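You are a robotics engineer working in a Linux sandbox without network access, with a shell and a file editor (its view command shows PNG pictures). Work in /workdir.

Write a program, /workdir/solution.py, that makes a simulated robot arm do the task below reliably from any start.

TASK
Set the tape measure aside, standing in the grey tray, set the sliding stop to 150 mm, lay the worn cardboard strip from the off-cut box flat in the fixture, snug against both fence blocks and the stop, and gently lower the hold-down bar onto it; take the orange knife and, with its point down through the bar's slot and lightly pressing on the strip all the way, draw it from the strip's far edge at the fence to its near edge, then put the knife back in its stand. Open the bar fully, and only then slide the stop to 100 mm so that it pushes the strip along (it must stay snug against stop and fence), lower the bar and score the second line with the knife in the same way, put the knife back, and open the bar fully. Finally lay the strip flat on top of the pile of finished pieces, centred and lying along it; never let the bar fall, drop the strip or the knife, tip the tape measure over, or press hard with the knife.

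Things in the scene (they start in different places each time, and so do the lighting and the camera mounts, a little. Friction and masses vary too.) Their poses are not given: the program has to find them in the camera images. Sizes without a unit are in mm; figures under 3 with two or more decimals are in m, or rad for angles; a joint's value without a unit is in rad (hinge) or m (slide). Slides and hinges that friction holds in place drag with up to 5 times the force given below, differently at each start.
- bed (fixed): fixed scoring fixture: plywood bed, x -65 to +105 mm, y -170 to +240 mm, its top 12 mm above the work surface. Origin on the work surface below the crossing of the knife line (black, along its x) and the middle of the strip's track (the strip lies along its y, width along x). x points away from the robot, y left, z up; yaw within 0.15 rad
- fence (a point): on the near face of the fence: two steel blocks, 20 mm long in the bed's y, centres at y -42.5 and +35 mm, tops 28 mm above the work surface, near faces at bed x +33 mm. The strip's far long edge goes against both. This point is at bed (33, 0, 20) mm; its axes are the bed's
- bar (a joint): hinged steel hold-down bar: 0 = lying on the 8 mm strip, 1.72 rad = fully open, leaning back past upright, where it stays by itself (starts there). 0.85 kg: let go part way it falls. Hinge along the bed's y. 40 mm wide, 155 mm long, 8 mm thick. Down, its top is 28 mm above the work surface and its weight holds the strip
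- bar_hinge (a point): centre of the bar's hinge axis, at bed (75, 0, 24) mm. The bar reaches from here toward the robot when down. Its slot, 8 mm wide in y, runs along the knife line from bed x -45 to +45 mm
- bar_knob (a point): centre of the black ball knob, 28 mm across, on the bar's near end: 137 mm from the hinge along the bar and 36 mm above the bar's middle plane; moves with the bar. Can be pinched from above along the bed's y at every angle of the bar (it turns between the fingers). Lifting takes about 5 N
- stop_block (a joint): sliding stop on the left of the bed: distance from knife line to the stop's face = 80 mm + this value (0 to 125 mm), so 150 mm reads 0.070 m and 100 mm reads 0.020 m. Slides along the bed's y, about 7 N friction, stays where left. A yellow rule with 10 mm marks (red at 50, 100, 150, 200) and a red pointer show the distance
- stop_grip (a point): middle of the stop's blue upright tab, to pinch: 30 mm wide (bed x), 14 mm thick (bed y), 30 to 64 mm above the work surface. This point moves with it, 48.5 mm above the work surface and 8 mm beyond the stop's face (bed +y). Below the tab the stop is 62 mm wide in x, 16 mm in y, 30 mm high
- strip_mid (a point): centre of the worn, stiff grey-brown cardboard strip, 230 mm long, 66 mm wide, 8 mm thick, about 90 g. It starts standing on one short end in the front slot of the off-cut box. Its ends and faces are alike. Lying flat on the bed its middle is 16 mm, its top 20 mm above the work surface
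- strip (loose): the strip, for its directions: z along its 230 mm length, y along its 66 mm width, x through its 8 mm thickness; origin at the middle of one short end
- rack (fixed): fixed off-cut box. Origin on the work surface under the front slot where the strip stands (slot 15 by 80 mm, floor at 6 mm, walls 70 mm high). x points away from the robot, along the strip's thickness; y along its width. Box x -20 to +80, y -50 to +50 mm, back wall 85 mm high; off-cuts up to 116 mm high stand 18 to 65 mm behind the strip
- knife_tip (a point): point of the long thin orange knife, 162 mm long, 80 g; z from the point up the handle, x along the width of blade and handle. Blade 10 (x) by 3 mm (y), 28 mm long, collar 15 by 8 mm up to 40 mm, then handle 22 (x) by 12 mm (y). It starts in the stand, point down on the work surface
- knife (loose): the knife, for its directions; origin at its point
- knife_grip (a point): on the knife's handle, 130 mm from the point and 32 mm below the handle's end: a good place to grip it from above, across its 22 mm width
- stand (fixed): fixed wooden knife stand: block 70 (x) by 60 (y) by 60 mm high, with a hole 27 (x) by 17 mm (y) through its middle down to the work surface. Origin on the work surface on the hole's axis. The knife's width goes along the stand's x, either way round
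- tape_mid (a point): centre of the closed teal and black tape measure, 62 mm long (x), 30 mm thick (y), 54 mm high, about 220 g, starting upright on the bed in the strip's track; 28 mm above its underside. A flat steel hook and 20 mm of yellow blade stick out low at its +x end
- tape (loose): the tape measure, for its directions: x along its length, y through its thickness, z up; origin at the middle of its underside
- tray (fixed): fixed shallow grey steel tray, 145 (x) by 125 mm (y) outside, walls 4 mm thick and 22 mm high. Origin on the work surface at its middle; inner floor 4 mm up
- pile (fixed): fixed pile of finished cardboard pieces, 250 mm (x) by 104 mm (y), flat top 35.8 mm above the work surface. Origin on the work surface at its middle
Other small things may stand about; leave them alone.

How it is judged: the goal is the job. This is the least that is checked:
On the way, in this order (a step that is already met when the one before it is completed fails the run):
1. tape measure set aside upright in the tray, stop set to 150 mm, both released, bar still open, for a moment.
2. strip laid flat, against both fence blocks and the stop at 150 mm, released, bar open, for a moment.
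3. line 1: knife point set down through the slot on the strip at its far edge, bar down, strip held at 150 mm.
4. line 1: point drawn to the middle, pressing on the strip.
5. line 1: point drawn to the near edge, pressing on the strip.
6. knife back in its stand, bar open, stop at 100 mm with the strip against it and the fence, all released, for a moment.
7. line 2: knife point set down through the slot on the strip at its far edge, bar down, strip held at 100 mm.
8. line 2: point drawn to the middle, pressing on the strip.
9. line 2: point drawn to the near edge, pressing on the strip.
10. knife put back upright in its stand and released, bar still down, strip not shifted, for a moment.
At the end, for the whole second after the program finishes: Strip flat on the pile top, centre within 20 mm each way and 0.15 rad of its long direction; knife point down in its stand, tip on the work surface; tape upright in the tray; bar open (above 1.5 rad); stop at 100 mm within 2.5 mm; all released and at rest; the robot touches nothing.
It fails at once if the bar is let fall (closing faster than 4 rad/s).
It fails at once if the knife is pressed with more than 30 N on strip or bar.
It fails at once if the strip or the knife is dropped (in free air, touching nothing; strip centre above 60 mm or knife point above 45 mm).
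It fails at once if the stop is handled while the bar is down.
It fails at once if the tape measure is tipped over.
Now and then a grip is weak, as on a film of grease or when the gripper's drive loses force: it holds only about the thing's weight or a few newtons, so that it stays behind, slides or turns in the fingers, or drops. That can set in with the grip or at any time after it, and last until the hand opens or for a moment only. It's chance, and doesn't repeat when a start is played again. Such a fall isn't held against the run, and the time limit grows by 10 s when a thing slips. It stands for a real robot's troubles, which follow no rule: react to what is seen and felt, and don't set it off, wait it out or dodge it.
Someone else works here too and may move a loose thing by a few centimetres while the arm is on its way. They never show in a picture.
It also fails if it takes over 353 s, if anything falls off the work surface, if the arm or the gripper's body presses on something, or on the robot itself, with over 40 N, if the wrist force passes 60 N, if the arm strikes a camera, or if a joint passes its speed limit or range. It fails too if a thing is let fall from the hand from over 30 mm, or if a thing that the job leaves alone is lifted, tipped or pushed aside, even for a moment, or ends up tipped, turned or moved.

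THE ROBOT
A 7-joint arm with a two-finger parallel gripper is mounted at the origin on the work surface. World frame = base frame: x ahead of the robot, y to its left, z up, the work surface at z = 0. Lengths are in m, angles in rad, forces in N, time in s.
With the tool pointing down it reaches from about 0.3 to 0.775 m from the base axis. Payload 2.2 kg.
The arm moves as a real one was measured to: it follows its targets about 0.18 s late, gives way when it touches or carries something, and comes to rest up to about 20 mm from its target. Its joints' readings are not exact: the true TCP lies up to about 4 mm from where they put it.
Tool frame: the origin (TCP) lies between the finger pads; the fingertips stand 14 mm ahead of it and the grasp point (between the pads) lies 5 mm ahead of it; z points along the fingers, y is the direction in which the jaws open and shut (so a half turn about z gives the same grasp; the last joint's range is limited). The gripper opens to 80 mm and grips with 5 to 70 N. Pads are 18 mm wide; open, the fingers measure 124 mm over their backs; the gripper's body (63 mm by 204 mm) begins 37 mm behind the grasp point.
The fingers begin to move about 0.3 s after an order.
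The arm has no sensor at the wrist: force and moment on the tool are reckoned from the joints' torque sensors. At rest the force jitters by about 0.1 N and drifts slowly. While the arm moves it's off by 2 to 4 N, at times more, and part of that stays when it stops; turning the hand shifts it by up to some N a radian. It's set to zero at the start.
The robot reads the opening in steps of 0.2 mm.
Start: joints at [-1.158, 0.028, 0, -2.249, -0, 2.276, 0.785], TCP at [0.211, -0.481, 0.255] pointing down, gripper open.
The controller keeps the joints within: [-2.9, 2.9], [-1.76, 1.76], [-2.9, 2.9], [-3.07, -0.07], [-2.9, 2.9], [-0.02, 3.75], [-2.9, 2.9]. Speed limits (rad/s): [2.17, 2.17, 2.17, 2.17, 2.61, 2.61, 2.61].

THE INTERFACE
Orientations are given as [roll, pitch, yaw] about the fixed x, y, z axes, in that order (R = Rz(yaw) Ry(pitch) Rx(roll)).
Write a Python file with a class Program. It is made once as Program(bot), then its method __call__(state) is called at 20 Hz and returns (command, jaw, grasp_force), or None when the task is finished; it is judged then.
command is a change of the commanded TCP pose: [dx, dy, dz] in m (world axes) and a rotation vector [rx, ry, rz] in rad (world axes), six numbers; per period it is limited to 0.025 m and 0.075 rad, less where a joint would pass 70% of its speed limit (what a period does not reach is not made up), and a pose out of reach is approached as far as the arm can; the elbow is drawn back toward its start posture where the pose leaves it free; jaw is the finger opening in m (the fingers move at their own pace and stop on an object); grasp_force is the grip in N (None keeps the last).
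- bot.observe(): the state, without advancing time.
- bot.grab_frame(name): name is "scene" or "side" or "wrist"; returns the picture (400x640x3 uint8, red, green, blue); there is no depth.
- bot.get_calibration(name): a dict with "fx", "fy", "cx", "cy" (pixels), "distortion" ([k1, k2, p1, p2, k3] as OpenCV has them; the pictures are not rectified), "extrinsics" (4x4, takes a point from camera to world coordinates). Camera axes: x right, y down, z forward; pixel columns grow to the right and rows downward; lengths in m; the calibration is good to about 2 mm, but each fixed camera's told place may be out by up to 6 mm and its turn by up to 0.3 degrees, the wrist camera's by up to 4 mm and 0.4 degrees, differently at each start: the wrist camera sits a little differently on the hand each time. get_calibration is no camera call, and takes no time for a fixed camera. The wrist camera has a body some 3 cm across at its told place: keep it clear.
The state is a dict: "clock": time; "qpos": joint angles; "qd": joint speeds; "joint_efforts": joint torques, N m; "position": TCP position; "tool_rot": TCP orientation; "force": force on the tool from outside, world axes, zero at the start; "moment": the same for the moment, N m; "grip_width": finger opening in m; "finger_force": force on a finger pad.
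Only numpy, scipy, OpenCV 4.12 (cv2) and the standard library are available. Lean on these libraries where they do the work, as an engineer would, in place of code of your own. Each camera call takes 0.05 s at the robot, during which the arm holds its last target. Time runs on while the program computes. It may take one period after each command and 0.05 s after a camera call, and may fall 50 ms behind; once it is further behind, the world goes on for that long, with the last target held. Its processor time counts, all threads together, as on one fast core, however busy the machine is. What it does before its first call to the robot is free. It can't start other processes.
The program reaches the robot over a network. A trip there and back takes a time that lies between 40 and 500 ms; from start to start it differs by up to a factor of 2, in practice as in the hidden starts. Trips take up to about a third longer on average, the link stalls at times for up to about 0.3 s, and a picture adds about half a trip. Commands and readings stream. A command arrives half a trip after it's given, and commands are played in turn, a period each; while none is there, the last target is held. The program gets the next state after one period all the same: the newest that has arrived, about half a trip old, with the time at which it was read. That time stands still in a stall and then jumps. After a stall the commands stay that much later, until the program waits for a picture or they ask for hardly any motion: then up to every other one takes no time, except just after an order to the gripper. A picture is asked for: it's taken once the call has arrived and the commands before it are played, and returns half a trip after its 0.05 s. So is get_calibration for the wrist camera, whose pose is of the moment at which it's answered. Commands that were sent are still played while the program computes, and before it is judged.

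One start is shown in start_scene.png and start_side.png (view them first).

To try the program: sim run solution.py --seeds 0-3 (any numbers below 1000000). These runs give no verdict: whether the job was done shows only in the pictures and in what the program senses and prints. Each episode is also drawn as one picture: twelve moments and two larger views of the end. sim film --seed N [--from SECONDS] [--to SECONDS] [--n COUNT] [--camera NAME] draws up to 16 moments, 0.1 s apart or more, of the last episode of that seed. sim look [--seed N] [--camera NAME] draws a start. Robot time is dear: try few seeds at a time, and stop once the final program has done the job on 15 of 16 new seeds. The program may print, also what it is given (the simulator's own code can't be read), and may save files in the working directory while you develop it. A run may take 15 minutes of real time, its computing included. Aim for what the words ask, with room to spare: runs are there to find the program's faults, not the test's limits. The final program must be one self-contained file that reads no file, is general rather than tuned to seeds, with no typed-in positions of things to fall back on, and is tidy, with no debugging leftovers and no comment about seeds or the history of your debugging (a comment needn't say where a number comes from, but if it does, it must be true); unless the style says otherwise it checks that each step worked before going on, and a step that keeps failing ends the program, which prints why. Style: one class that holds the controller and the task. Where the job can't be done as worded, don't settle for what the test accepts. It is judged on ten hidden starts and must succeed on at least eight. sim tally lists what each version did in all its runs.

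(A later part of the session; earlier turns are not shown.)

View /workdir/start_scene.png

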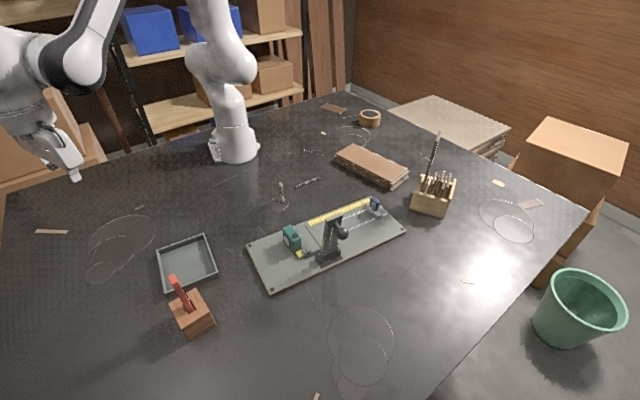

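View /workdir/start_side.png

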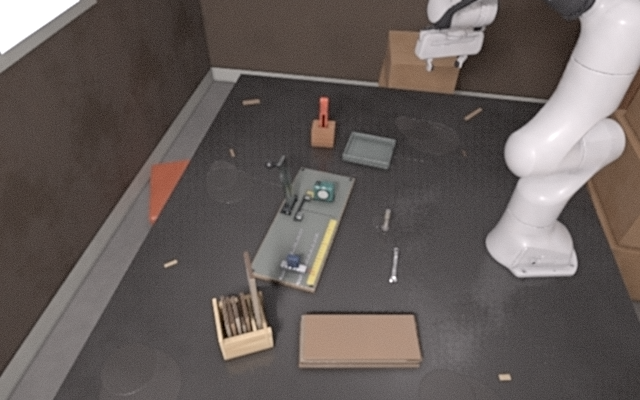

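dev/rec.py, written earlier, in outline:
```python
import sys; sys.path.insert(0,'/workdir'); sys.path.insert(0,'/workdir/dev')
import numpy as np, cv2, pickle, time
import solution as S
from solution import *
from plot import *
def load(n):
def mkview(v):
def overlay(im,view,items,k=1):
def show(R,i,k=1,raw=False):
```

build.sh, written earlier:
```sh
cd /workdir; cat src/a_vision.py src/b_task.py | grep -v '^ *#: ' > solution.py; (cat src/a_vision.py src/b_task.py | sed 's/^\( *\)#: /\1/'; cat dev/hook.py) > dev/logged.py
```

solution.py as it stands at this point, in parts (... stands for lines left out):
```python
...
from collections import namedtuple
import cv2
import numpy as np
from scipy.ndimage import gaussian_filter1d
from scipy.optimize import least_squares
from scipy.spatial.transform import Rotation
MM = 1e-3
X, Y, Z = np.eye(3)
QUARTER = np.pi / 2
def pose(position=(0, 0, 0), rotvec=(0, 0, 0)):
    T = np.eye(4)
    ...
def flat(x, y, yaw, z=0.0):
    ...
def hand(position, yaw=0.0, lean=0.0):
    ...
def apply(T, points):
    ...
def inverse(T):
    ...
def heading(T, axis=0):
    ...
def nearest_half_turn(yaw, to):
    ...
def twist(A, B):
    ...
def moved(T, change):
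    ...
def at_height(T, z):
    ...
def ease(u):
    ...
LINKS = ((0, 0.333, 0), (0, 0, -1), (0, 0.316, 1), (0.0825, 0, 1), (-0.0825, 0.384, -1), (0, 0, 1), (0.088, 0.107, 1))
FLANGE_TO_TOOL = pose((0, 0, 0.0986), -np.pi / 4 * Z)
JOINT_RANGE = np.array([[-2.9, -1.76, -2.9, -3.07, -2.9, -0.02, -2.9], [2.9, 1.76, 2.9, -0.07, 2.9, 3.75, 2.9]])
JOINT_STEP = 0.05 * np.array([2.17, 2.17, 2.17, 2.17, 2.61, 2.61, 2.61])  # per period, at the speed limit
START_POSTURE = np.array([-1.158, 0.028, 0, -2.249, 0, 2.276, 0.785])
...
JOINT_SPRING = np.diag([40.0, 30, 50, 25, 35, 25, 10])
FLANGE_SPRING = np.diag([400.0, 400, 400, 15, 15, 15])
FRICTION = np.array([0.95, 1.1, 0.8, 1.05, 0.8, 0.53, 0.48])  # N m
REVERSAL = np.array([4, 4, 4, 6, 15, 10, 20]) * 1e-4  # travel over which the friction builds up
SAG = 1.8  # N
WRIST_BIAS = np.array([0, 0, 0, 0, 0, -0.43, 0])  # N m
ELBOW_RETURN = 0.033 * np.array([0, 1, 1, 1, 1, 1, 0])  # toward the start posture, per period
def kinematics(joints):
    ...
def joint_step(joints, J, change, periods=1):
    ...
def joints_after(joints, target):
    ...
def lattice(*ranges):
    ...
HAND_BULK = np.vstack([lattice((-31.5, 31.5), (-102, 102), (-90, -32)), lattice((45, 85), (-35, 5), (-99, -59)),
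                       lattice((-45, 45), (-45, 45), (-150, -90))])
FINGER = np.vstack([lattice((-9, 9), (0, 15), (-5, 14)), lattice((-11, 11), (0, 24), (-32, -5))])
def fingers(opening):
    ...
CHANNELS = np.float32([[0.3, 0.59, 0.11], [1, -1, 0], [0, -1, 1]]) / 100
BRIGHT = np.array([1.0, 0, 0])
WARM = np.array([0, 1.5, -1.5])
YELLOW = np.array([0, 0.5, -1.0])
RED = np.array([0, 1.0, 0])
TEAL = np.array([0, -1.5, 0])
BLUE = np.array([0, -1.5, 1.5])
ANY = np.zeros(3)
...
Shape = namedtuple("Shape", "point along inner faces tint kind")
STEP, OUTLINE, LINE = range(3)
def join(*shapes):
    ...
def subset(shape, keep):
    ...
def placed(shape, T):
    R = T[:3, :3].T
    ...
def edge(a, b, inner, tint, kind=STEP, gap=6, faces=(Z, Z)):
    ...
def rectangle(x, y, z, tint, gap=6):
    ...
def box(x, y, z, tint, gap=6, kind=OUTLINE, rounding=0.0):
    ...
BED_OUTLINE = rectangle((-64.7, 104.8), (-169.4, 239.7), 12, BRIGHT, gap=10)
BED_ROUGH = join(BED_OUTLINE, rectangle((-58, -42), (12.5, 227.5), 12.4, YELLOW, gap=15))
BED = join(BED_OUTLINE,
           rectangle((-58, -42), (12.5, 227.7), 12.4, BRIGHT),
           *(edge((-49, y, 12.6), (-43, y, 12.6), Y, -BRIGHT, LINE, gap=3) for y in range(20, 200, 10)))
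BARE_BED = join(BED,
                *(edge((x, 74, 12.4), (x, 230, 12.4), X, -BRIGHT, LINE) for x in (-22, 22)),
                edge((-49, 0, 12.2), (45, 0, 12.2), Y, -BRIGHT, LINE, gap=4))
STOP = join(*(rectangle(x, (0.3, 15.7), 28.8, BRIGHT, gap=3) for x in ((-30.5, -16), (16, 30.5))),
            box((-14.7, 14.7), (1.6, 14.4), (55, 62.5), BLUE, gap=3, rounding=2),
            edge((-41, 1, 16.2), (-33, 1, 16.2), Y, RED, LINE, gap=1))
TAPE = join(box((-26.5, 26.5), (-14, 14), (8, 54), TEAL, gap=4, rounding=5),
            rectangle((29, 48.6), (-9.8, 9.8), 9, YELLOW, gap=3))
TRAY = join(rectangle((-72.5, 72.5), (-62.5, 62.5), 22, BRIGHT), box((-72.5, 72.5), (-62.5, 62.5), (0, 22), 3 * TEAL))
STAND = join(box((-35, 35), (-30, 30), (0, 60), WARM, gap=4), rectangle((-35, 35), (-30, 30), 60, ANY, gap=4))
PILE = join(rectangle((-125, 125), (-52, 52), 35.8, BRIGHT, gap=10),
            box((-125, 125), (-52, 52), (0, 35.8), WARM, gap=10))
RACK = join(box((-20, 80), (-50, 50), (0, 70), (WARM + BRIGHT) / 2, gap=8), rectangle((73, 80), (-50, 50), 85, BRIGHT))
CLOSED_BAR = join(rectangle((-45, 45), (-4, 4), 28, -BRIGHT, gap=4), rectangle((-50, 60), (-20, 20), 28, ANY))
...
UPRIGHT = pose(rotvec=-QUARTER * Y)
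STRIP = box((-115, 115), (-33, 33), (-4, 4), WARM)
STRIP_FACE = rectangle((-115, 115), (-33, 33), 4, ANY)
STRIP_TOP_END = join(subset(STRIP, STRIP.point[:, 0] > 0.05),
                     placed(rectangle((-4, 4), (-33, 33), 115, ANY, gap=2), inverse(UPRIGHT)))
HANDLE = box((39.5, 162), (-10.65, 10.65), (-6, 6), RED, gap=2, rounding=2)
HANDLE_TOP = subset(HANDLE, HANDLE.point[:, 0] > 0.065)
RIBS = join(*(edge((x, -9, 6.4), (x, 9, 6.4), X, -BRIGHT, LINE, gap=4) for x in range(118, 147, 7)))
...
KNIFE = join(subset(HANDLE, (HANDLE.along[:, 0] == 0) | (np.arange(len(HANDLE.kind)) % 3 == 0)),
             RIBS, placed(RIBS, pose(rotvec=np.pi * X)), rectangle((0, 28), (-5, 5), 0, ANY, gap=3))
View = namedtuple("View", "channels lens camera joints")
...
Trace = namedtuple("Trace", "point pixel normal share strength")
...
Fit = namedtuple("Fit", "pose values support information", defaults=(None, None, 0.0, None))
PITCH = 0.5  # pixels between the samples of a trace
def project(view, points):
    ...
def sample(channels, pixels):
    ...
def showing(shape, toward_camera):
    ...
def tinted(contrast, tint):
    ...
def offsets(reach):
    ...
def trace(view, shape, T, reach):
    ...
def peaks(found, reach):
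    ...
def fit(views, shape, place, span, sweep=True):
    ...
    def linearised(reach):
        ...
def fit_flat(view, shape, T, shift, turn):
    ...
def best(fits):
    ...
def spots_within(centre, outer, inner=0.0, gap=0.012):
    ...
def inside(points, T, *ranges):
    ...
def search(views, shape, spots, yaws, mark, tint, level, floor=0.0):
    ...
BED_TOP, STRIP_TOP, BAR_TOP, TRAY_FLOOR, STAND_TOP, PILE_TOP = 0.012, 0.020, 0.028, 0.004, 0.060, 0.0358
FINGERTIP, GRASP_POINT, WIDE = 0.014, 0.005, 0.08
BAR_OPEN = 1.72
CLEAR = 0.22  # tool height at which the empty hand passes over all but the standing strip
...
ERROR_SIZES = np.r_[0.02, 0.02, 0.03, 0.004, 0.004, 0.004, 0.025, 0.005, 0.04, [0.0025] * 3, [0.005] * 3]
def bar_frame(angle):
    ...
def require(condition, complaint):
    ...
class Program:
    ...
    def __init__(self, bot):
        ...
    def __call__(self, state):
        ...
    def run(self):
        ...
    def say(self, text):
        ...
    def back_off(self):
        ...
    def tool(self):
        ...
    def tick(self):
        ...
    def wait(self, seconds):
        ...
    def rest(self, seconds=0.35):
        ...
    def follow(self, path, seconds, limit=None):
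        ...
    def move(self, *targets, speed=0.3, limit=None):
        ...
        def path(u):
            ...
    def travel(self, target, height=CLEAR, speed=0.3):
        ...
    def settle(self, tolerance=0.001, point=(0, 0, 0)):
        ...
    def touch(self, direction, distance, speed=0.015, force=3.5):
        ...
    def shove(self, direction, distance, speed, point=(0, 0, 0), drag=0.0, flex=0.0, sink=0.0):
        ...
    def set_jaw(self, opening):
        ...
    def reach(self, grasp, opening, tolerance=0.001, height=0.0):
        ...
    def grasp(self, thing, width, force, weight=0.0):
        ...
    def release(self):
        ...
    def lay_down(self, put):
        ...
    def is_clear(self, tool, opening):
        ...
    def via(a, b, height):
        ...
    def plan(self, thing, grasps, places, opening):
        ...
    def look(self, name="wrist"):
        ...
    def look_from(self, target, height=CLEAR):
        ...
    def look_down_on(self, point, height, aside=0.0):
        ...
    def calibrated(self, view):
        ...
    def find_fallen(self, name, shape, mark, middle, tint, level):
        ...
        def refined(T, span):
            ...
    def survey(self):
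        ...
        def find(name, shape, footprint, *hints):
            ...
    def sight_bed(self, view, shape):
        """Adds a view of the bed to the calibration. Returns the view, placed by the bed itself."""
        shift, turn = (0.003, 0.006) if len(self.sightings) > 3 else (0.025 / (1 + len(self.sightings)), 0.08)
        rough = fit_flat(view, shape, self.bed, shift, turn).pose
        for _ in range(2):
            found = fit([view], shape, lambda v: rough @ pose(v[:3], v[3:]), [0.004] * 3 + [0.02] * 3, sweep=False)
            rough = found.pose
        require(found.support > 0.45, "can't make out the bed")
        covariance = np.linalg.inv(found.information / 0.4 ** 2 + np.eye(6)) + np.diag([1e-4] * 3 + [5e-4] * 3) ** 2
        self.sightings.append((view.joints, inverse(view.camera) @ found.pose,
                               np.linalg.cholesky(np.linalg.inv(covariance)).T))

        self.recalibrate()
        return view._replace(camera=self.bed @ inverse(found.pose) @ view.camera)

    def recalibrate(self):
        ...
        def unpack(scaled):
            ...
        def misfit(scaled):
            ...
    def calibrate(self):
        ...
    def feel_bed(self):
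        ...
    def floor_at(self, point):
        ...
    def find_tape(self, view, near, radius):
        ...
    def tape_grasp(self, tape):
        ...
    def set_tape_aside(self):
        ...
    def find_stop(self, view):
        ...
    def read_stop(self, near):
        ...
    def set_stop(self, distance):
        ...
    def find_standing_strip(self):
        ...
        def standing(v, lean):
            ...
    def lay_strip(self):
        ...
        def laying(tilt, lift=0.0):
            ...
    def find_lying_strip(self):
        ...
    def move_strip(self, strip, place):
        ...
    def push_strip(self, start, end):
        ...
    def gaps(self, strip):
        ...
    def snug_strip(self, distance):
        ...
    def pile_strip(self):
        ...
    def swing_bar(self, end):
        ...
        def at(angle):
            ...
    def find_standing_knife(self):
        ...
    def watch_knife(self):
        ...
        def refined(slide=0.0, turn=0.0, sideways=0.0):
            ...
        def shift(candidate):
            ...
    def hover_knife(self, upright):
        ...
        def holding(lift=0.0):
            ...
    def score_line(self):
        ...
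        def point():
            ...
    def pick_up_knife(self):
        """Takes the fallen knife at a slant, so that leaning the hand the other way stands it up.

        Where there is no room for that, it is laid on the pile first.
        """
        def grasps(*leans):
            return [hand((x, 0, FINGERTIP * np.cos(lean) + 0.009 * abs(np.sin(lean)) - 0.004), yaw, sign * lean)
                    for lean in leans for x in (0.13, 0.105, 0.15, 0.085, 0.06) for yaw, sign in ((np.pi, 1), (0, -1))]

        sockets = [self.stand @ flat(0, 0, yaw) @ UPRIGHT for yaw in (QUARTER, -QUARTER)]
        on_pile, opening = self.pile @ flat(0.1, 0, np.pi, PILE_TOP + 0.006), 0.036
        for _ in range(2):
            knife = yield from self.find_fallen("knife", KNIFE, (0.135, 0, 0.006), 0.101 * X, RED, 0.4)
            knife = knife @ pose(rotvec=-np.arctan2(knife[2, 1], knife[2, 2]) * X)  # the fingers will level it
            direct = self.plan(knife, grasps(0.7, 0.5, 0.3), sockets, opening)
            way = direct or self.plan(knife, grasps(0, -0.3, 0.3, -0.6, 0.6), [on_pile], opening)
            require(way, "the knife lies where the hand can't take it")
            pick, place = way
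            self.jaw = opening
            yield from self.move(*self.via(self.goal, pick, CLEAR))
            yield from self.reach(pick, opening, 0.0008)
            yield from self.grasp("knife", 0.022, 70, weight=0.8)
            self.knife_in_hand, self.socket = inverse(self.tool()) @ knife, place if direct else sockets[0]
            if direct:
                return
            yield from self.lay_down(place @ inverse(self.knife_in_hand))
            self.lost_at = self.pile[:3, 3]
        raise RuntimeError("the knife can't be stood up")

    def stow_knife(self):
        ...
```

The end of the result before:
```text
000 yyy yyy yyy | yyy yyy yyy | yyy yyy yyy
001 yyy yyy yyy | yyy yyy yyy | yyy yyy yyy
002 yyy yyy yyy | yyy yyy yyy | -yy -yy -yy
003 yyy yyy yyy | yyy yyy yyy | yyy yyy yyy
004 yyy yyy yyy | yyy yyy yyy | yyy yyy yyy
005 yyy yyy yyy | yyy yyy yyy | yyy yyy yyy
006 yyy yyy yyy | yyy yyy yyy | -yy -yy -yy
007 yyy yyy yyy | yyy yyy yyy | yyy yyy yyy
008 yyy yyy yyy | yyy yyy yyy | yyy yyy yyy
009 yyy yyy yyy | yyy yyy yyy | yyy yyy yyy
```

```bash
cd /workdir && python3 - <<'E'
p='src/b_task.py'; s=open(p).read()
old=s[s.index("        def grasps(*leans):"):s.index("        for _ in range(2):\n            knife = yield")]
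new='''        def grasps(*leans):
            # The camera is on the side of the point, from where it can watch the blade.
            return [hand((x, 0, FINGERTIP * np.cos(lean) + 0.009 * abs(np.sin(lean)) - 0.004), np.pi, lean)
                    for lean in leans for x in (0.13, 0.105, 0.15, 0.085, 0.06)]

        sockets = [self.stand @ flat(0, 0, yaw) @ UPRIGHT for yaw in (QUARTER, -QUARTER)]
        on_pile, opening = self.pile @ flat(0, 0, -0.8, PILE_TOP + 0.006) @ pose(-0.1 * X), 0.036
        any_grasps = [T @ flat(0, 0, yaw) for T in grasps(0, -0.3, 0.3, -0.6, 0.6) for yaw in (0, np.pi)]
'''
s=s.replace(old,new)
s=s.replace("self.plan(knife, grasps(0, -0.3, 0.3, -0.6, 0.6), [on_pile], opening)","self.plan(knife, any_grasps, [on_pile], opening)")
open(p,'w').write(s)
E
sh dev/build.sh; mk(){ (cat dev/logged.py; echo "INJECT=$2; STOP_AT='$3'"; cat dev/inject.py) > dev/$1.py; }
mk injB "[(['stow_knife','hover_knife'],1.3)]" none
sim run dev/injB.py --seeds 8; sim run dev/logged.py --seeds 9-12
```

```text
seed 8: ran (339.37 s, 4.56 s of it while the program computed)
  peaks (forces smoothed over 0.04 s; joint_speed as a share of its limit): {'wrist_N': 14.84, 'joint_speed': 0.61}
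  printed:
    LOG /workdir/data/r23.pkl
     32 s  Tape measure stands in the tray, 1 mm from its middle.
     52 s  Stop at 150.3 mm, moved with 13 N.
     88 s  Strip lies -0.4 mm from the fence, 0.9 mm from the stop.
    101 s  Bar is down.
    112 s  in hand [ 0.407 -0.092 -0.666] 0.98
    115 s  in hand [-0.127 -0.044 -0.071] 0.98
    117 s  in hand [ 0.076 -0.426 -0.024] 0.98
    123 s  in hand [-0.087  0.316 -0.01 ] 0.98
    123 s  Scored from 32.3 to -33.3 mm with 5 to 9 N.
    123 s  [32.25  -0.075 19.939] [-33.277  -0.445  19.811]
    INJECT (['stow_knife', 'hover_knife'], 1.3) 125.0
    WEAK 125.7 0.0 22.2 ['stow_knife', 'hover_knife']
    126 s  Trouble in stow_knife: the knife slipped from the fingers.
    firm 126.2 0.0 13.4 ['back_off', 'rest']
    176 s  in hand [ 3.731 -1.3   -3.731] 0.83
    180 s  in hand [-0.566 -0.585 -8.816] 0.99
    182 s  in hand [-0.269  0.043  0.429] 0.96
    208 s  Trouble in stow_knife: the knife isn't in its stand.
    219 s  Trouble in stow_knife: can't make out how the knife lies.
    235 s  Bar is open.
    250 s  Stop at 100.2 mm, moved with 12 N.
    254 s  Strip lies 0.0 mm from the fence, 0.6 mm from the stop.
    267 s  Bar is down.
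    278 s  in hand [-6.404  1.343 -1.516] 0.96
    280 s  in hand [-0.015  0.05  -0.064] 1.00
    282 s  in hand [ 0.129 -0.33  -0.028] 1.00
    289 s  in hand [-0.049  0.276 -0.011] 1.00
    289 s  Scored from 31.3 to -32.1 mm with 6 to 9 N.
    289 s  [31.309  0.421 21.792] [-32.117   0.51   21.59 ]
    292 s  in hand [-0.807 -0.394  0.106] 0.96
    295 s  in hand [0.964 0.032 0.073] 0.98
    302 s  Knife is back in its stand.
    314 s  Bar is open.
    321 s  gaps (array([-0.,  0.]), np.float64(0.0004408530407966488))
    338 s  Strip lies on the pile, 2 mm and 0.00 rad from its middle.
    338 s  Done.
    survey@0 calibrate@0 set_tape_aside@16 feel_bed@32 set_stop@36 lay_strip@52 snug_strip@73 swing_bar@88 score_line@101 stow_knife@123 back_off@126 stow_knife@127 back_off@207 stow_knife@209 back_off@219 stow_knife@220 swing_bar@224 set_stop@235 snug_strip@249 swing_bar@254 score_line@267 stow_knife@288 swing_bar@302 pile_strip@314 end@338
    errors [  4.402   2.256   6.26   -2.673   3.86   -2.244  25.922  -0.632 -52.765   2.106  -1.954   1.276   1.175  -0.983  -1.85 ]
seed 8 drawn, picture: /workdir/pics/film_42_8.png
1 run
seed 9: ran (290.27 s, 2.78 s of it while the program computed)
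  peaks (forces smoothed over 0.04 s; joint_speed as a share of its limit): {'wrist_N': 15.18, 'joint_speed': 0.62}
  printed:
    LOG /workdir/data/r26.pkl
     32 s  Tape measure stands in the tray, 2 mm from its middle.
     52 s  Stop at 150.6 mm, moved with 12 N.
     89 s  Strip lies -0.3 mm from the fence, 0.8 mm from the stop.
    101 s  Bar is down.
    113 s  in hand [ 0.315  0.725 -0.398] 0.98
    116 s  in hand [-0.049  0.14   0.043] 0.96
    118 s  in hand [ 0.139 -0.352 -0.031] 0.96
    125 s  in hand [-0.183  0.265 -0.022] 0.96
    125 s  Scored from 33.0 to -32.3 mm with 2 to 8 N.
    125 s  [32.998 -0.097 20.119] [-32.326  -0.225  20.016]
    128 s  in hand [-0.736 -0.099  0.148] 0.98
    131 s  in hand [ 1.06   0.274 -0.006] 0.98
    139 s  Knife is back in its stand.
    151 s  Bar is open.
    166 s  Stop at 100.2 mm, moved with 12 N.
    170 s  Strip lies 0.0 mm from the fence, 0.4 mm from the stop.
    183 s  Bar is down.
    WEAK 190.8 26.7 21.8 ['score_line', 'move']
    195 s  in hand [ 1.022  0.675 -0.366] 0.98
    198 s  in hand [ 0.163 -0.001  0.026] 0.98
    201 s  in hand [-2.968 -0.163  1.344] 0.87
    201 s  Trouble in score_line: the knife isn't on the strip's far edge.
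    206 s  in hand [-0.244  0.341  0.163] 0.89
    209 s  in hand [0.658 0.424 0.061] 0.89
    firm 213.3 24.8 21.8 ['score_line', 'stow_knife']
    217 s  Knife is back in its stand.
    226 s  in hand [ 6.765 -0.66   0.84 ] 0.98
    229 s  in hand [-0.013 -0.16  -0.024] 1.00
    232 s  in hand [ 0.17  -0.485 -0.047] 1.00
    238 s  in hand [-0.116  0.435 -0.016] 1.00
    238 s  Scored from 32.6 to -32.3 mm with 5 to 9 N.
    238 s  [32.569 -0.33  19.354] [-32.285  -2.691  19.342]
    241 s  in hand [-0.728 -0.166  0.166] 0.96
    244 s  in hand [ 0.591  0.243 -0.03 ] 0.96
    252 s  Knife is back in its stand.
    263 s  Bar is open.
    271 s  gaps (array([-0., -0.]), np.float64(0.000344655715071418))
    289 s  Strip lies on the pile, 2 mm and 0.00 rad from its middle.
    289 s  Done.
    survey@0 calibrate@0 set_tape_aside@16 feel_bed@32 set_stop@36 lay_strip@52 snug_strip@74 swing_bar@88 score_line@101 stow_knife@125 swing_bar@139 set_stop@151 snug_strip@165 swing_bar@170 score_line@183 back_off@200 score_line@202 stow_knife@238 swing_bar@251 pile_strip@263 end@289
    errors [ -1.316 -11.13    3.96   -2.99    5.641  -2.584  26.035  -0.644 -50.2    -1.047  -1.765   2.015  -4.135   0.759  -0.355]
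seed 10: ran (254.32 s, 2.78 s of it while the program computed)
  peaks (forces smoothed over 0.04 s; joint_speed as a share of its limit): {'wrist_N': 13.65, 'joint_speed': 0.61}
  printed:
    LOG /workdir/data/r24.pkl
     33 s  Tape measure stands in the tray, 3 mm from its middle.
     52 s  Stop at 151.0 mm, moved with 12 N.
    WEAK 65.5 16.7 65.8 ['lay_strip', 'follow']
    firm 68.0 25.0 65.8 ['lay_strip', 'follow']
     89 s  Strip lies -0.2 mm from the fence, 1.0 mm from the stop.
    102 s  Bar is down.
    113 s  in hand [ 0.425 -0.715 -0.61 ] 1.00
    116 s  in hand [-0.14   0.13  -0.016] 0.98
    118 s  in hand [-0.029 -0.143 -0.055] 0.98
    124 s  in hand [ 0.071  0.263 -0.04 ] 0.98
    124 s  Scored from 33.0 to -32.2 mm with 3 to 8 N.
    124 s  [33.019 -0.06  20.536] [-32.226   0.052  20.427]
    128 s  in hand [ 0.542 -0.597  0.264] 0.98
    130 s  in hand [-0.009  0.067 -0.001] 0.98
    138 s  Knife is back in its stand.
    150 s  Bar is open.
    165 s  Stop at 100.6 mm, moved with 12 N.
    170 s  Strip lies -0.1 mm from the fence, 0.3 mm from the stop.
    182 s  Bar is down.
    193 s  in hand [-2.598  0.123 -0.731] 1.00
    196 s  in hand [-0.15   0.168 -0.002] 1.00
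    199 s  in hand [-0.213 -0.187 -0.02 ] 1.00
    205 s  in hand [ 0.292  0.33  -0.002] 1.00
    205 s  Scored from 33.1 to -31.9 mm with 5 to 9 N.
    205 s  [33.142 -0.093 20.662] [-31.903   0.182  20.654]
    208 s  in hand [ 0.568 -0.307  0.078] 1.00
    211 s  in hand [0.01  0.052 0.043] 0.98
    219 s  Knife is back in its stand.
    230 s  Bar is open.
    238 s  gaps (array([-0., -0.]), np.float64(0.0004265031157512922))
    253 s  Strip lies on the pile, 5 mm and 0.00 rad from its middle.
    253 s  Done.
    survey@0 calibrate@0 set_tape_aside@16 feel_bed@32 set_stop@37 lay_strip@51 snug_strip@73 swing_bar@89 score_line@102 stow_knife@124 swing_bar@138 set_stop@150 snug_strip@165 swing_bar@169 score_line@182 stow_knife@205 swing_bar@218 pile_strip@230 end@252
    errors [  3.362 -11.824   5.477  -2.635   2.445  -1.605  26.419  -1.659 -47.555   2.177  -2.596  -1.536   0.637   6.087   0.396]
seed 11: ran (270.37 s, 2.92 s of it while the program computed)
  peaks (forces smoothed over 0.04 s; joint_speed as a share of its limit): {'wrist_N': 13.33, 'joint_speed': 0.61}
  printed:
    LOG /workdir/data/r25.pkl
    WEAK 24.4 16.1 30.0 ['set_tape_aside', 'travel']
     25 s  Trouble in set_tape_aside: the tape measure slipped from the fingers.
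    firm 25.2 1.0 20.9 ['back_off', 'rest']
     44 s  Tape measure stands in the tray, 2 mm from its middle.
     64 s  Stop at 150.8 mm, moved with 12 N.
    WEAK 80.6 10.9 65.8 ['lay_strip', 'follow']
    firm 80.6 25.0 65.8 ['lay_strip', 'follow']
    101 s  Strip lies -0.4 mm from the fence, 0.6 mm from the stop.
    114 s  Bar is down.
    126 s  in hand [-0.561  0.12  -0.309] 0.98
    128 s  in hand [-0.033  0.065 -0.027] 0.98
    131 s  in hand [ 0.05  -0.24  -0.024] 0.98
    137 s  in hand [ 0.188  0.201 -0.021] 0.98
    137 s  Scored from 33.3 to -32.3 mm with 3 to 8 N.
    137 s  [33.277  0.604 20.011] [-32.328   0.79   19.899]
    140 s  in hand [-0.823 -0.117  0.074] 0.98
    143 s  in hand [-0.09   0.222 -0.006] 0.98
    151 s  Knife is back in its stand.
    163 s  Bar is open.
    178 s  Stop at 100.4 mm, moved with 12 N.
    183 s  Strip lies -0.1 mm from the fence, 0.4 mm from the stop.
    195 s  Bar is down.
    207 s  in hand [ 0.702  0.595 -0.203] 0.98
    210 s  in hand [-0.042  0.058 -0.035] 0.98
    212 s  in hand [-0.031 -0.324 -0.029] 0.98
    218 s  in hand [ 0.122  0.253 -0.03 ] 0.98
    218 s  Scored from 33.5 to -32.8 mm with 4 to 9 N.
    218 s  [33.472  0.245 19.845] [-32.79    0.31   19.799]
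    222 s  in hand [-0.799 -0.17   0.114] 0.98
    224 s  in hand [-0.044  0.238 -0.   ] 0.98
    232 s  Knife is back in its stand.
    244 s  Bar is open.
    251 s  gaps (array([-0., -0.]), np.float64(0.00039875254930658854))
    269 s  Strip lies on the pile, 5 mm and 0.00 rad from its middle.
    269 s  Done.
    survey@0 calibrate@0 set_tape_aside@16 back_off@25 set_tape_aside@28 feel_bed@44 set_stop@48 lay_strip@63 snug_strip@85 swing_bar@101 score_line@114 stow_knife@137 swing_bar@151 set_stop@163 snug_strip@178 swing_bar@182 score_line@195 stow_knife@218 swing_bar@232 pile_strip@244 end@269
    errors [ -5.371   1.823   1.899  -3.337   1.791  -2.904  25.279  -1.004 -48.56    0.119  -3.416  -1.026   1.629  -3.682  -2.239]
seed 12: ran (252.11 s, 2.69 s of it while the program computed)
  peaks (forces smoothed over 0.04 s; joint_speed as a share of its limit): {'wrist_N': 13.39, 'joint_speed': 0.61}
  printed:
    LOG /workdir/data/r27.pkl
     31 s  Tape measure stands in the tray, 1 mm from its middle.
     52 s  Stop at 150.1 mm, moved with 10 N.
     88 s  Strip lies -0.3 mm from the fence, 0.8 mm from the stop.
    101 s  Bar is down.
    112 s  in hand [-0.268  0.639 -0.37 ] 0.95
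    116 s  in hand [-0.021  0.078 -0.025] 0.90
    118 s  in hand [-0.159 -0.411 -0.032] 0.89
    124 s  in hand [ 0.216  0.494 -0.099] 0.98
    124 s  Scored from 32.2 to -31.9 mm with 4 to 9 N.
    124 s  [32.18  -0.021 20.175] [-31.913   0.262  20.107]
    128 s  in hand [ 0.141 -0.567  0.185] 0.96
    130 s  in hand [0.008 0.316 0.011] 0.98
    138 s  Knife is back in its stand.
    150 s  Bar is open.
    164 s  Stop at 100.1 mm, moved with 9 N.
    169 s  Strip lies -0.1 mm from the fence, 0.1 mm from the stop.
    181 s  Bar is down.
    192 s  in hand [-0.956  0.594 -0.363] 0.93
    195 s  in hand [-0.001  0.313 -0.047] 0.93
    198 s  in hand [-0.035 -0.524  0.006] 0.93
    204 s  in hand [ 0.045  0.424 -0.076] 1.00
    204 s  Scored from 31.9 to -32.5 mm with 4 to 7 N.
    204 s  [31.919  0.246 20.087] [-32.535   0.227  20.052]
    207 s  in hand [ 0.236 -0.542  0.224] 0.98
    210 s  in hand [-0.001 -0.126  0.014] 1.00
    217 s  Knife is back in its stand.
    229 s  Bar is open.
    236 s  gaps (array([-0., -0.]), np.float64(0.0002545992195900626))
    251 s  Strip lies on the pile, 2 mm and 0.00 rad from its middle.
    251 s  Done.
    survey@0 calibrate@0 set_tape_aside@16 feel_bed@31 set_stop@35 lay_strip@52 snug_strip@73 swing_bar@88 score_line@101 stow_knife@124 swing_bar@138 set_stop@150 snug_strip@164 swing_bar@168 score_line@181 stow_knife@204 swing_bar@217 pile_strip@229 end@250
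    errors [ -1.758  -5.947   1.075  -2.639   3.427  -1.375  25.794  -1.871 -51.94    0.264  -0.016   3.643   2.155   4.988   0.751]
seed 9 drawn, picture: /workdir/pics/film_46_9.png
seed 10 drawn, picture: /workdir/pics/film_46_10.png
seed 11 drawn, picture: /workdir/pics/film_46_11.png
seed 12 drawn, picture: /workdir/pics/film_46_12.png
4 run
```

```bash
cd /workdir && python3 dev/rec.py 26 m 227 239 0.135; cat > dev/an24.py <<'E'
from rec import *
ims=[]
for n in sys.argv[1:]:
    R=load(n); V=R['view']
    for i,v in enumerate(V):
        if v[8].startswith('find_standing_knife'):
            fs=[f for f in R['fit'] if f[0]==i]; view=mkview(v); socket=fs[0][3]@flat(0,0,QUARTER)@UPRIGHT; old=fs[-1]
            t=time.process_time()
            def leaning(v): return socket@pose((.045,*v[3:]),v[:3])@pose(-.045*X)
            r=best(fit([view],HANDLE_TOP,lambda v,a=a,b=b: leaning(np.r_[v+(0,a,b),0,0]),(.1,.1,.1)) for a in (-.1,.1) for b in (-.1,.1))
            f=fit([view],HANDLE_TOP,lambda v: r.pose@pose((.15,*v[3:]),v[:3])@pose(-.15*X),(.1,.03,.03,.002,.002))
            rel=lambda T:((inverse(socket)@T)[1:3,3]*1e3).round(1)
            print(n,i,v[8][20:],'old %.2f'%old[5],'rough %.2f'%r.support,rel(r.pose),'new %.2f'%f.support,'tip',rel(f.pose),'grip vs old',((apply(f.pose,.13*X)-apply(old[3],.13*X))*1e3).round(1),'%.2f'%(time.process_time()-t))
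            if old[5]<.8: ims.append(overlay(v[1],view,[(None,HANDLE_TOP,f.pose)],2)[160:640,540:860])
sheet(ims[:18],'pics/a.png',6)
E
python3 dev/an24.py 13 16 18 20 21 23 24 25 26 27
```

View /workdir/pics/a.png

View /workdir/pics/b.png

```text
13 16 score_line old 0.87 rough 1.00 [-0.3 -2.6] new 0.98 tip [-1.1  4.4] grip vs old [ 0.2 -0.8 -0.1] 0.05
13 23 stow_knife old 0.89 rough 0.97 [-0.4  2.7] new 1.00 tip [-1.2  6.2] grip vs old [ 0.4 -1.2  0. ] 0.05
13 27 score_line old 0.84 rough 0.96 [-0.5  2.7] new 0.98 tip [0.2 4.8] grip vs old [ 0.1 -0.9 -0. ] 0.04
13 34 stow_knife old 0.74 rough 0.98 [-0.8  4.2] new 0.98 tip [-0.3  6.9] grip vs old [ 0.1 -1.3 -0. ] 0.05
16 19 score_line old 1.00 rough 1.00 [-0.3 -2.5] new 1.00 tip [-0.7 -0.5] grip vs old [-0.1  0.  -0. ] 0.05
16 29 stow_knife old 0.71 rough 0.75 [0.9 7.4] new 0.84 tip [-4.9  7.6] grip vs old [ 1.4 -1.1 -0.2] 0.05
16 30 score_line old 0.69 rough 0.79 [0.9 7.4] new 0.97 tip [-4.1  7.5] grip vs old [ 1.2 -1.2 -0.2] 0.05
16 37 stow_knife old 0.74 rough 0.78 [ 0.9 -3.5] new 1.00 tip [-3.2 -0.7] grip vs old [ 0.3  0.2 -0.1] 0.05
16 42 score_line old 0.77 rough 0.79 [-0.1  0.8] new 0.74 tip [-3.2  6.2] grip vs old [-3.7  6.9  0.2] 0.05
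16 51 stow_knife old 0.81 rough 0.94 [ 0.4 -6.7] new 0.97 tip [-1.3 -7.1] grip vs old [-0.3  1.  -0.2] 0.05
18 20 score_line old 0.99 rough 1.00 [-0.3 -2.4] new 1.00 tip [-0.1 -1.1] grip vs old [-0.   0.2 -0. ] 0.05
18 31 stow_knife old 0.86 rough 0.82 [ 0.7 -1.5] new 0.94 tip [-2.9  2.2] grip vs old [ 0.1 -0.4 -0. ] 0.05
18 35 score_line old 0.87 rough 0.84 [ 0.7 -1.5] new 0.92 tip [-2.4  1.6] grip vs old [ 0.1 -0.3 -0. ] 0.05
18 36 stow_knife old 0.88 rough 0.88 [ 0.3 -1.7] new 1.00 tip [-2.5  3. ] grip vs old [ 0.1 -0.6 -0. ] 0.05
18 37 score_line old 0.90 rough 0.86 [ 0.3 -1.6] new 0.90 tip [-2.   1.9] grip vs old [ 0.1 -0.4 -0. ] 0.05
18 44 stow_knife old 0.89 rough 0.89 [ 0.5 -1.9] new 0.97 tip [-2.1  0.7] grip vs old [ 0.1 -0.2 -0. ] 0.05
20 16 score_line old 0.93 rough 0.91 [-0.3 -2.4] new 0.96 tip [ 0.1 -1.8] grip vs old [-0.   0.3 -0. ] 0.06
20 21 stow_knife old 0.34 rough 0.36 [1.9 4.2] new 0.35 tip [1.9 4.2] grip vs old [-0.5 -0.7 -0.1] 0.05
20 23 stow_knife old 0.34 rough 0.36 [-6.2  4.2] new 0.37 tip [-6.1  4.2] grip vs old [-15.6   2.4  -0.8] 0.05
20 25 stow_knife old 0.34 rough 0.37 [-6.2  4.2] new 0.37 tip [-6.3  4.2] grip vs old [-15.6   2.4  -0.8] 0.05
20 27 stow_knife old 0.34 rough 0.36 [-6.2  4.2] new 0.36 tip [-6.2  4.2] grip vs old [-15.6   2.4  -0.8] 0.05
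21 16 score_line old 0.98 rough 0.99 [-0.3 -2.5] new 0.99 tip [-0.  -1.4] grip vs old [-0.   0.2 -0. ] 0.05
21 21 stow_knife old 0.34 rough 0.36 [1.9 4.2] new 0.36 tip [1.8 4.2] grip vs old [-0.5 -0.7 -0.1] 0.05
21 27 stow_knife old 0.51 rough 0.67 [1.8 7. ] new 1.00 tip [-4.2 14.2] grip vs old [-1.5 -2.5  0.1] 0.05
23 16 score_line old 0.97 rough 0.91 [-0.4 -2.5] new 0.89 tip [-0.2 -2.6] grip vs old [-0.1  0.5 -0. ] 0.05
23 30 stow_knife old 0.47 rough 0.71 [1.9 7. ] new 0.77 tip [ 1.9 13.9] grip vs old [-0.9 -2.7 -0. ] 0.05
23 31 stow_knife old 0.51 rough 0.59 [1.9 7. ] new 0.76 tip [ 2.3 12.6] grip vs old [ 0.2 -2.7 -0.1] 0.05
23 35 stow_knife old 0.82 rough 0.81 [0.6 7.1] new 1.00 tip [-1.2 14.8] grip vs old [-0.4 -2.9  0. ] 0.04
23 39 score_line old 0.79 rough 0.79 [0.6 7.2] new 0.94 tip [-1.4 12.4] grip vs old [-0.2 -2.5 -0.1] 0.05
23 46 stow_knife old 0.93 rough 0.93 [ 0.3 -3. ] new 0.92 tip [-1.3 -2.7] grip vs old [ 0.   0.5 -0. ] 0.05
24 16 score_line old 0.97 rough 0.99 [-0.3 -2.6] new 0.97 tip [-0.5 -2.3] grip vs old [-0.   0.4 -0. ] 0.06
24 23 stow_knife old 0.76 rough 0.83 [-0.2  4.6] new 0.83 tip [-0.1  3.7] grip vs old [ 0.  -0.7 -0.1] 0.05
24 27 score_line old 0.75 rough 0.84 [-0.2  4.7] new 0.81 tip [0.5 2.7] grip vs old [-0.  -0.6 -0.1] 0.05
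24 34 stow_knife old 0.74 rough 0.85 [-0.2  4.9] new 0.92 tip [0.8 5.1] grip vs old [ 0.  -1.  -0.1] 0.06
25 19 score_line old 0.90 rough 0.87 [-0.4  2.9] new 0.89 tip [-1.2  5.2] grip vs old [ 0.3 -0.9 -0. ] 0.04
25 26 stow_knife old 0.93 rough 0.92 [-0.5 -2.9] new 0.94 tip [-0.9  2.3] grip vs old [ 0.1 -0.4 -0.1] 0.04
25 30 score_line old 0.93 rough 0.93 [-0.4 -2.9] new 0.91 tip [0.  0.9] grip vs old [ 0.  -0.2 -0.1] 0.05
25 37 stow_knife old 0.94 rough 0.95 [-0.2 -2.5] new 0.92 tip [-1.7  4.4] grip vs old [ 0.2 -0.8 -0.1] 0.05
26 16 score_line old 0.93 rough 0.93 [-0.4 -2.5] new 0.96 tip [-0.4  3.8] grip vs old [ 0.3 -0.7 -0.1] 0.05
26 23 stow_knife old 0.96 rough 0.94 [-0.4 -2.7] new 0.96 tip [-1.4  6.2] grip vs old [ 0.4 -1.1 -0.1] 0.05
26 27 score_line old 0.96 rough 0.85 [-0.4 -2.7] new 0.96 tip [-0.5  4.2] grip vs old [ 0.3 -0.7 -0.1] 0.05
26 33 stow_knife old 1.00 rough 0.91 [-1.3 -6.7] new 1.00 tip [ 1.5 -5.2] grip vs old [-0.2  0.7 -0.3] 0.05
26 34 score_line old 0.94 rough 0.88 [-1.4 -6.7] new 0.99 tip [ 1.4 -6.1] grip vs old [-0.2  0.9 -0.3] 0.05
26 41 stow_knife old 0.95 rough 0.93 [-0.5 -3. ] new 0.96 tip [-1.3  5.3] grip vs old [ 0.4 -0.9 -0.1] 0.04
27 16 score_line old 0.91 rough 0.93 [-0.3  2.7] new 1.00 tip [-1.5  5.1] grip vs old [ 0.3 -0.9 -0. ] 0.05
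27 23 stow_knife old 0.85 rough 0.92 [-0.5  3.2] new 1.00 tip [-2.9  6.6] grip vs old [ 0.4 -1.2  0. ] 0.05
27 27 score_line old 0.79 rough 0.96 [-0.4  3.2] new 0.97 tip [-1.9  6.4] grip vs old [ 0.2 -1.2  0. ] 0.05
27 34 stow_knife old 0.84 rough 0.96 [-0.6  3. ] new 0.97 tip [-1.9  6.1] grip vs old [ 0.2 -1.2  0. ] 0.05
```

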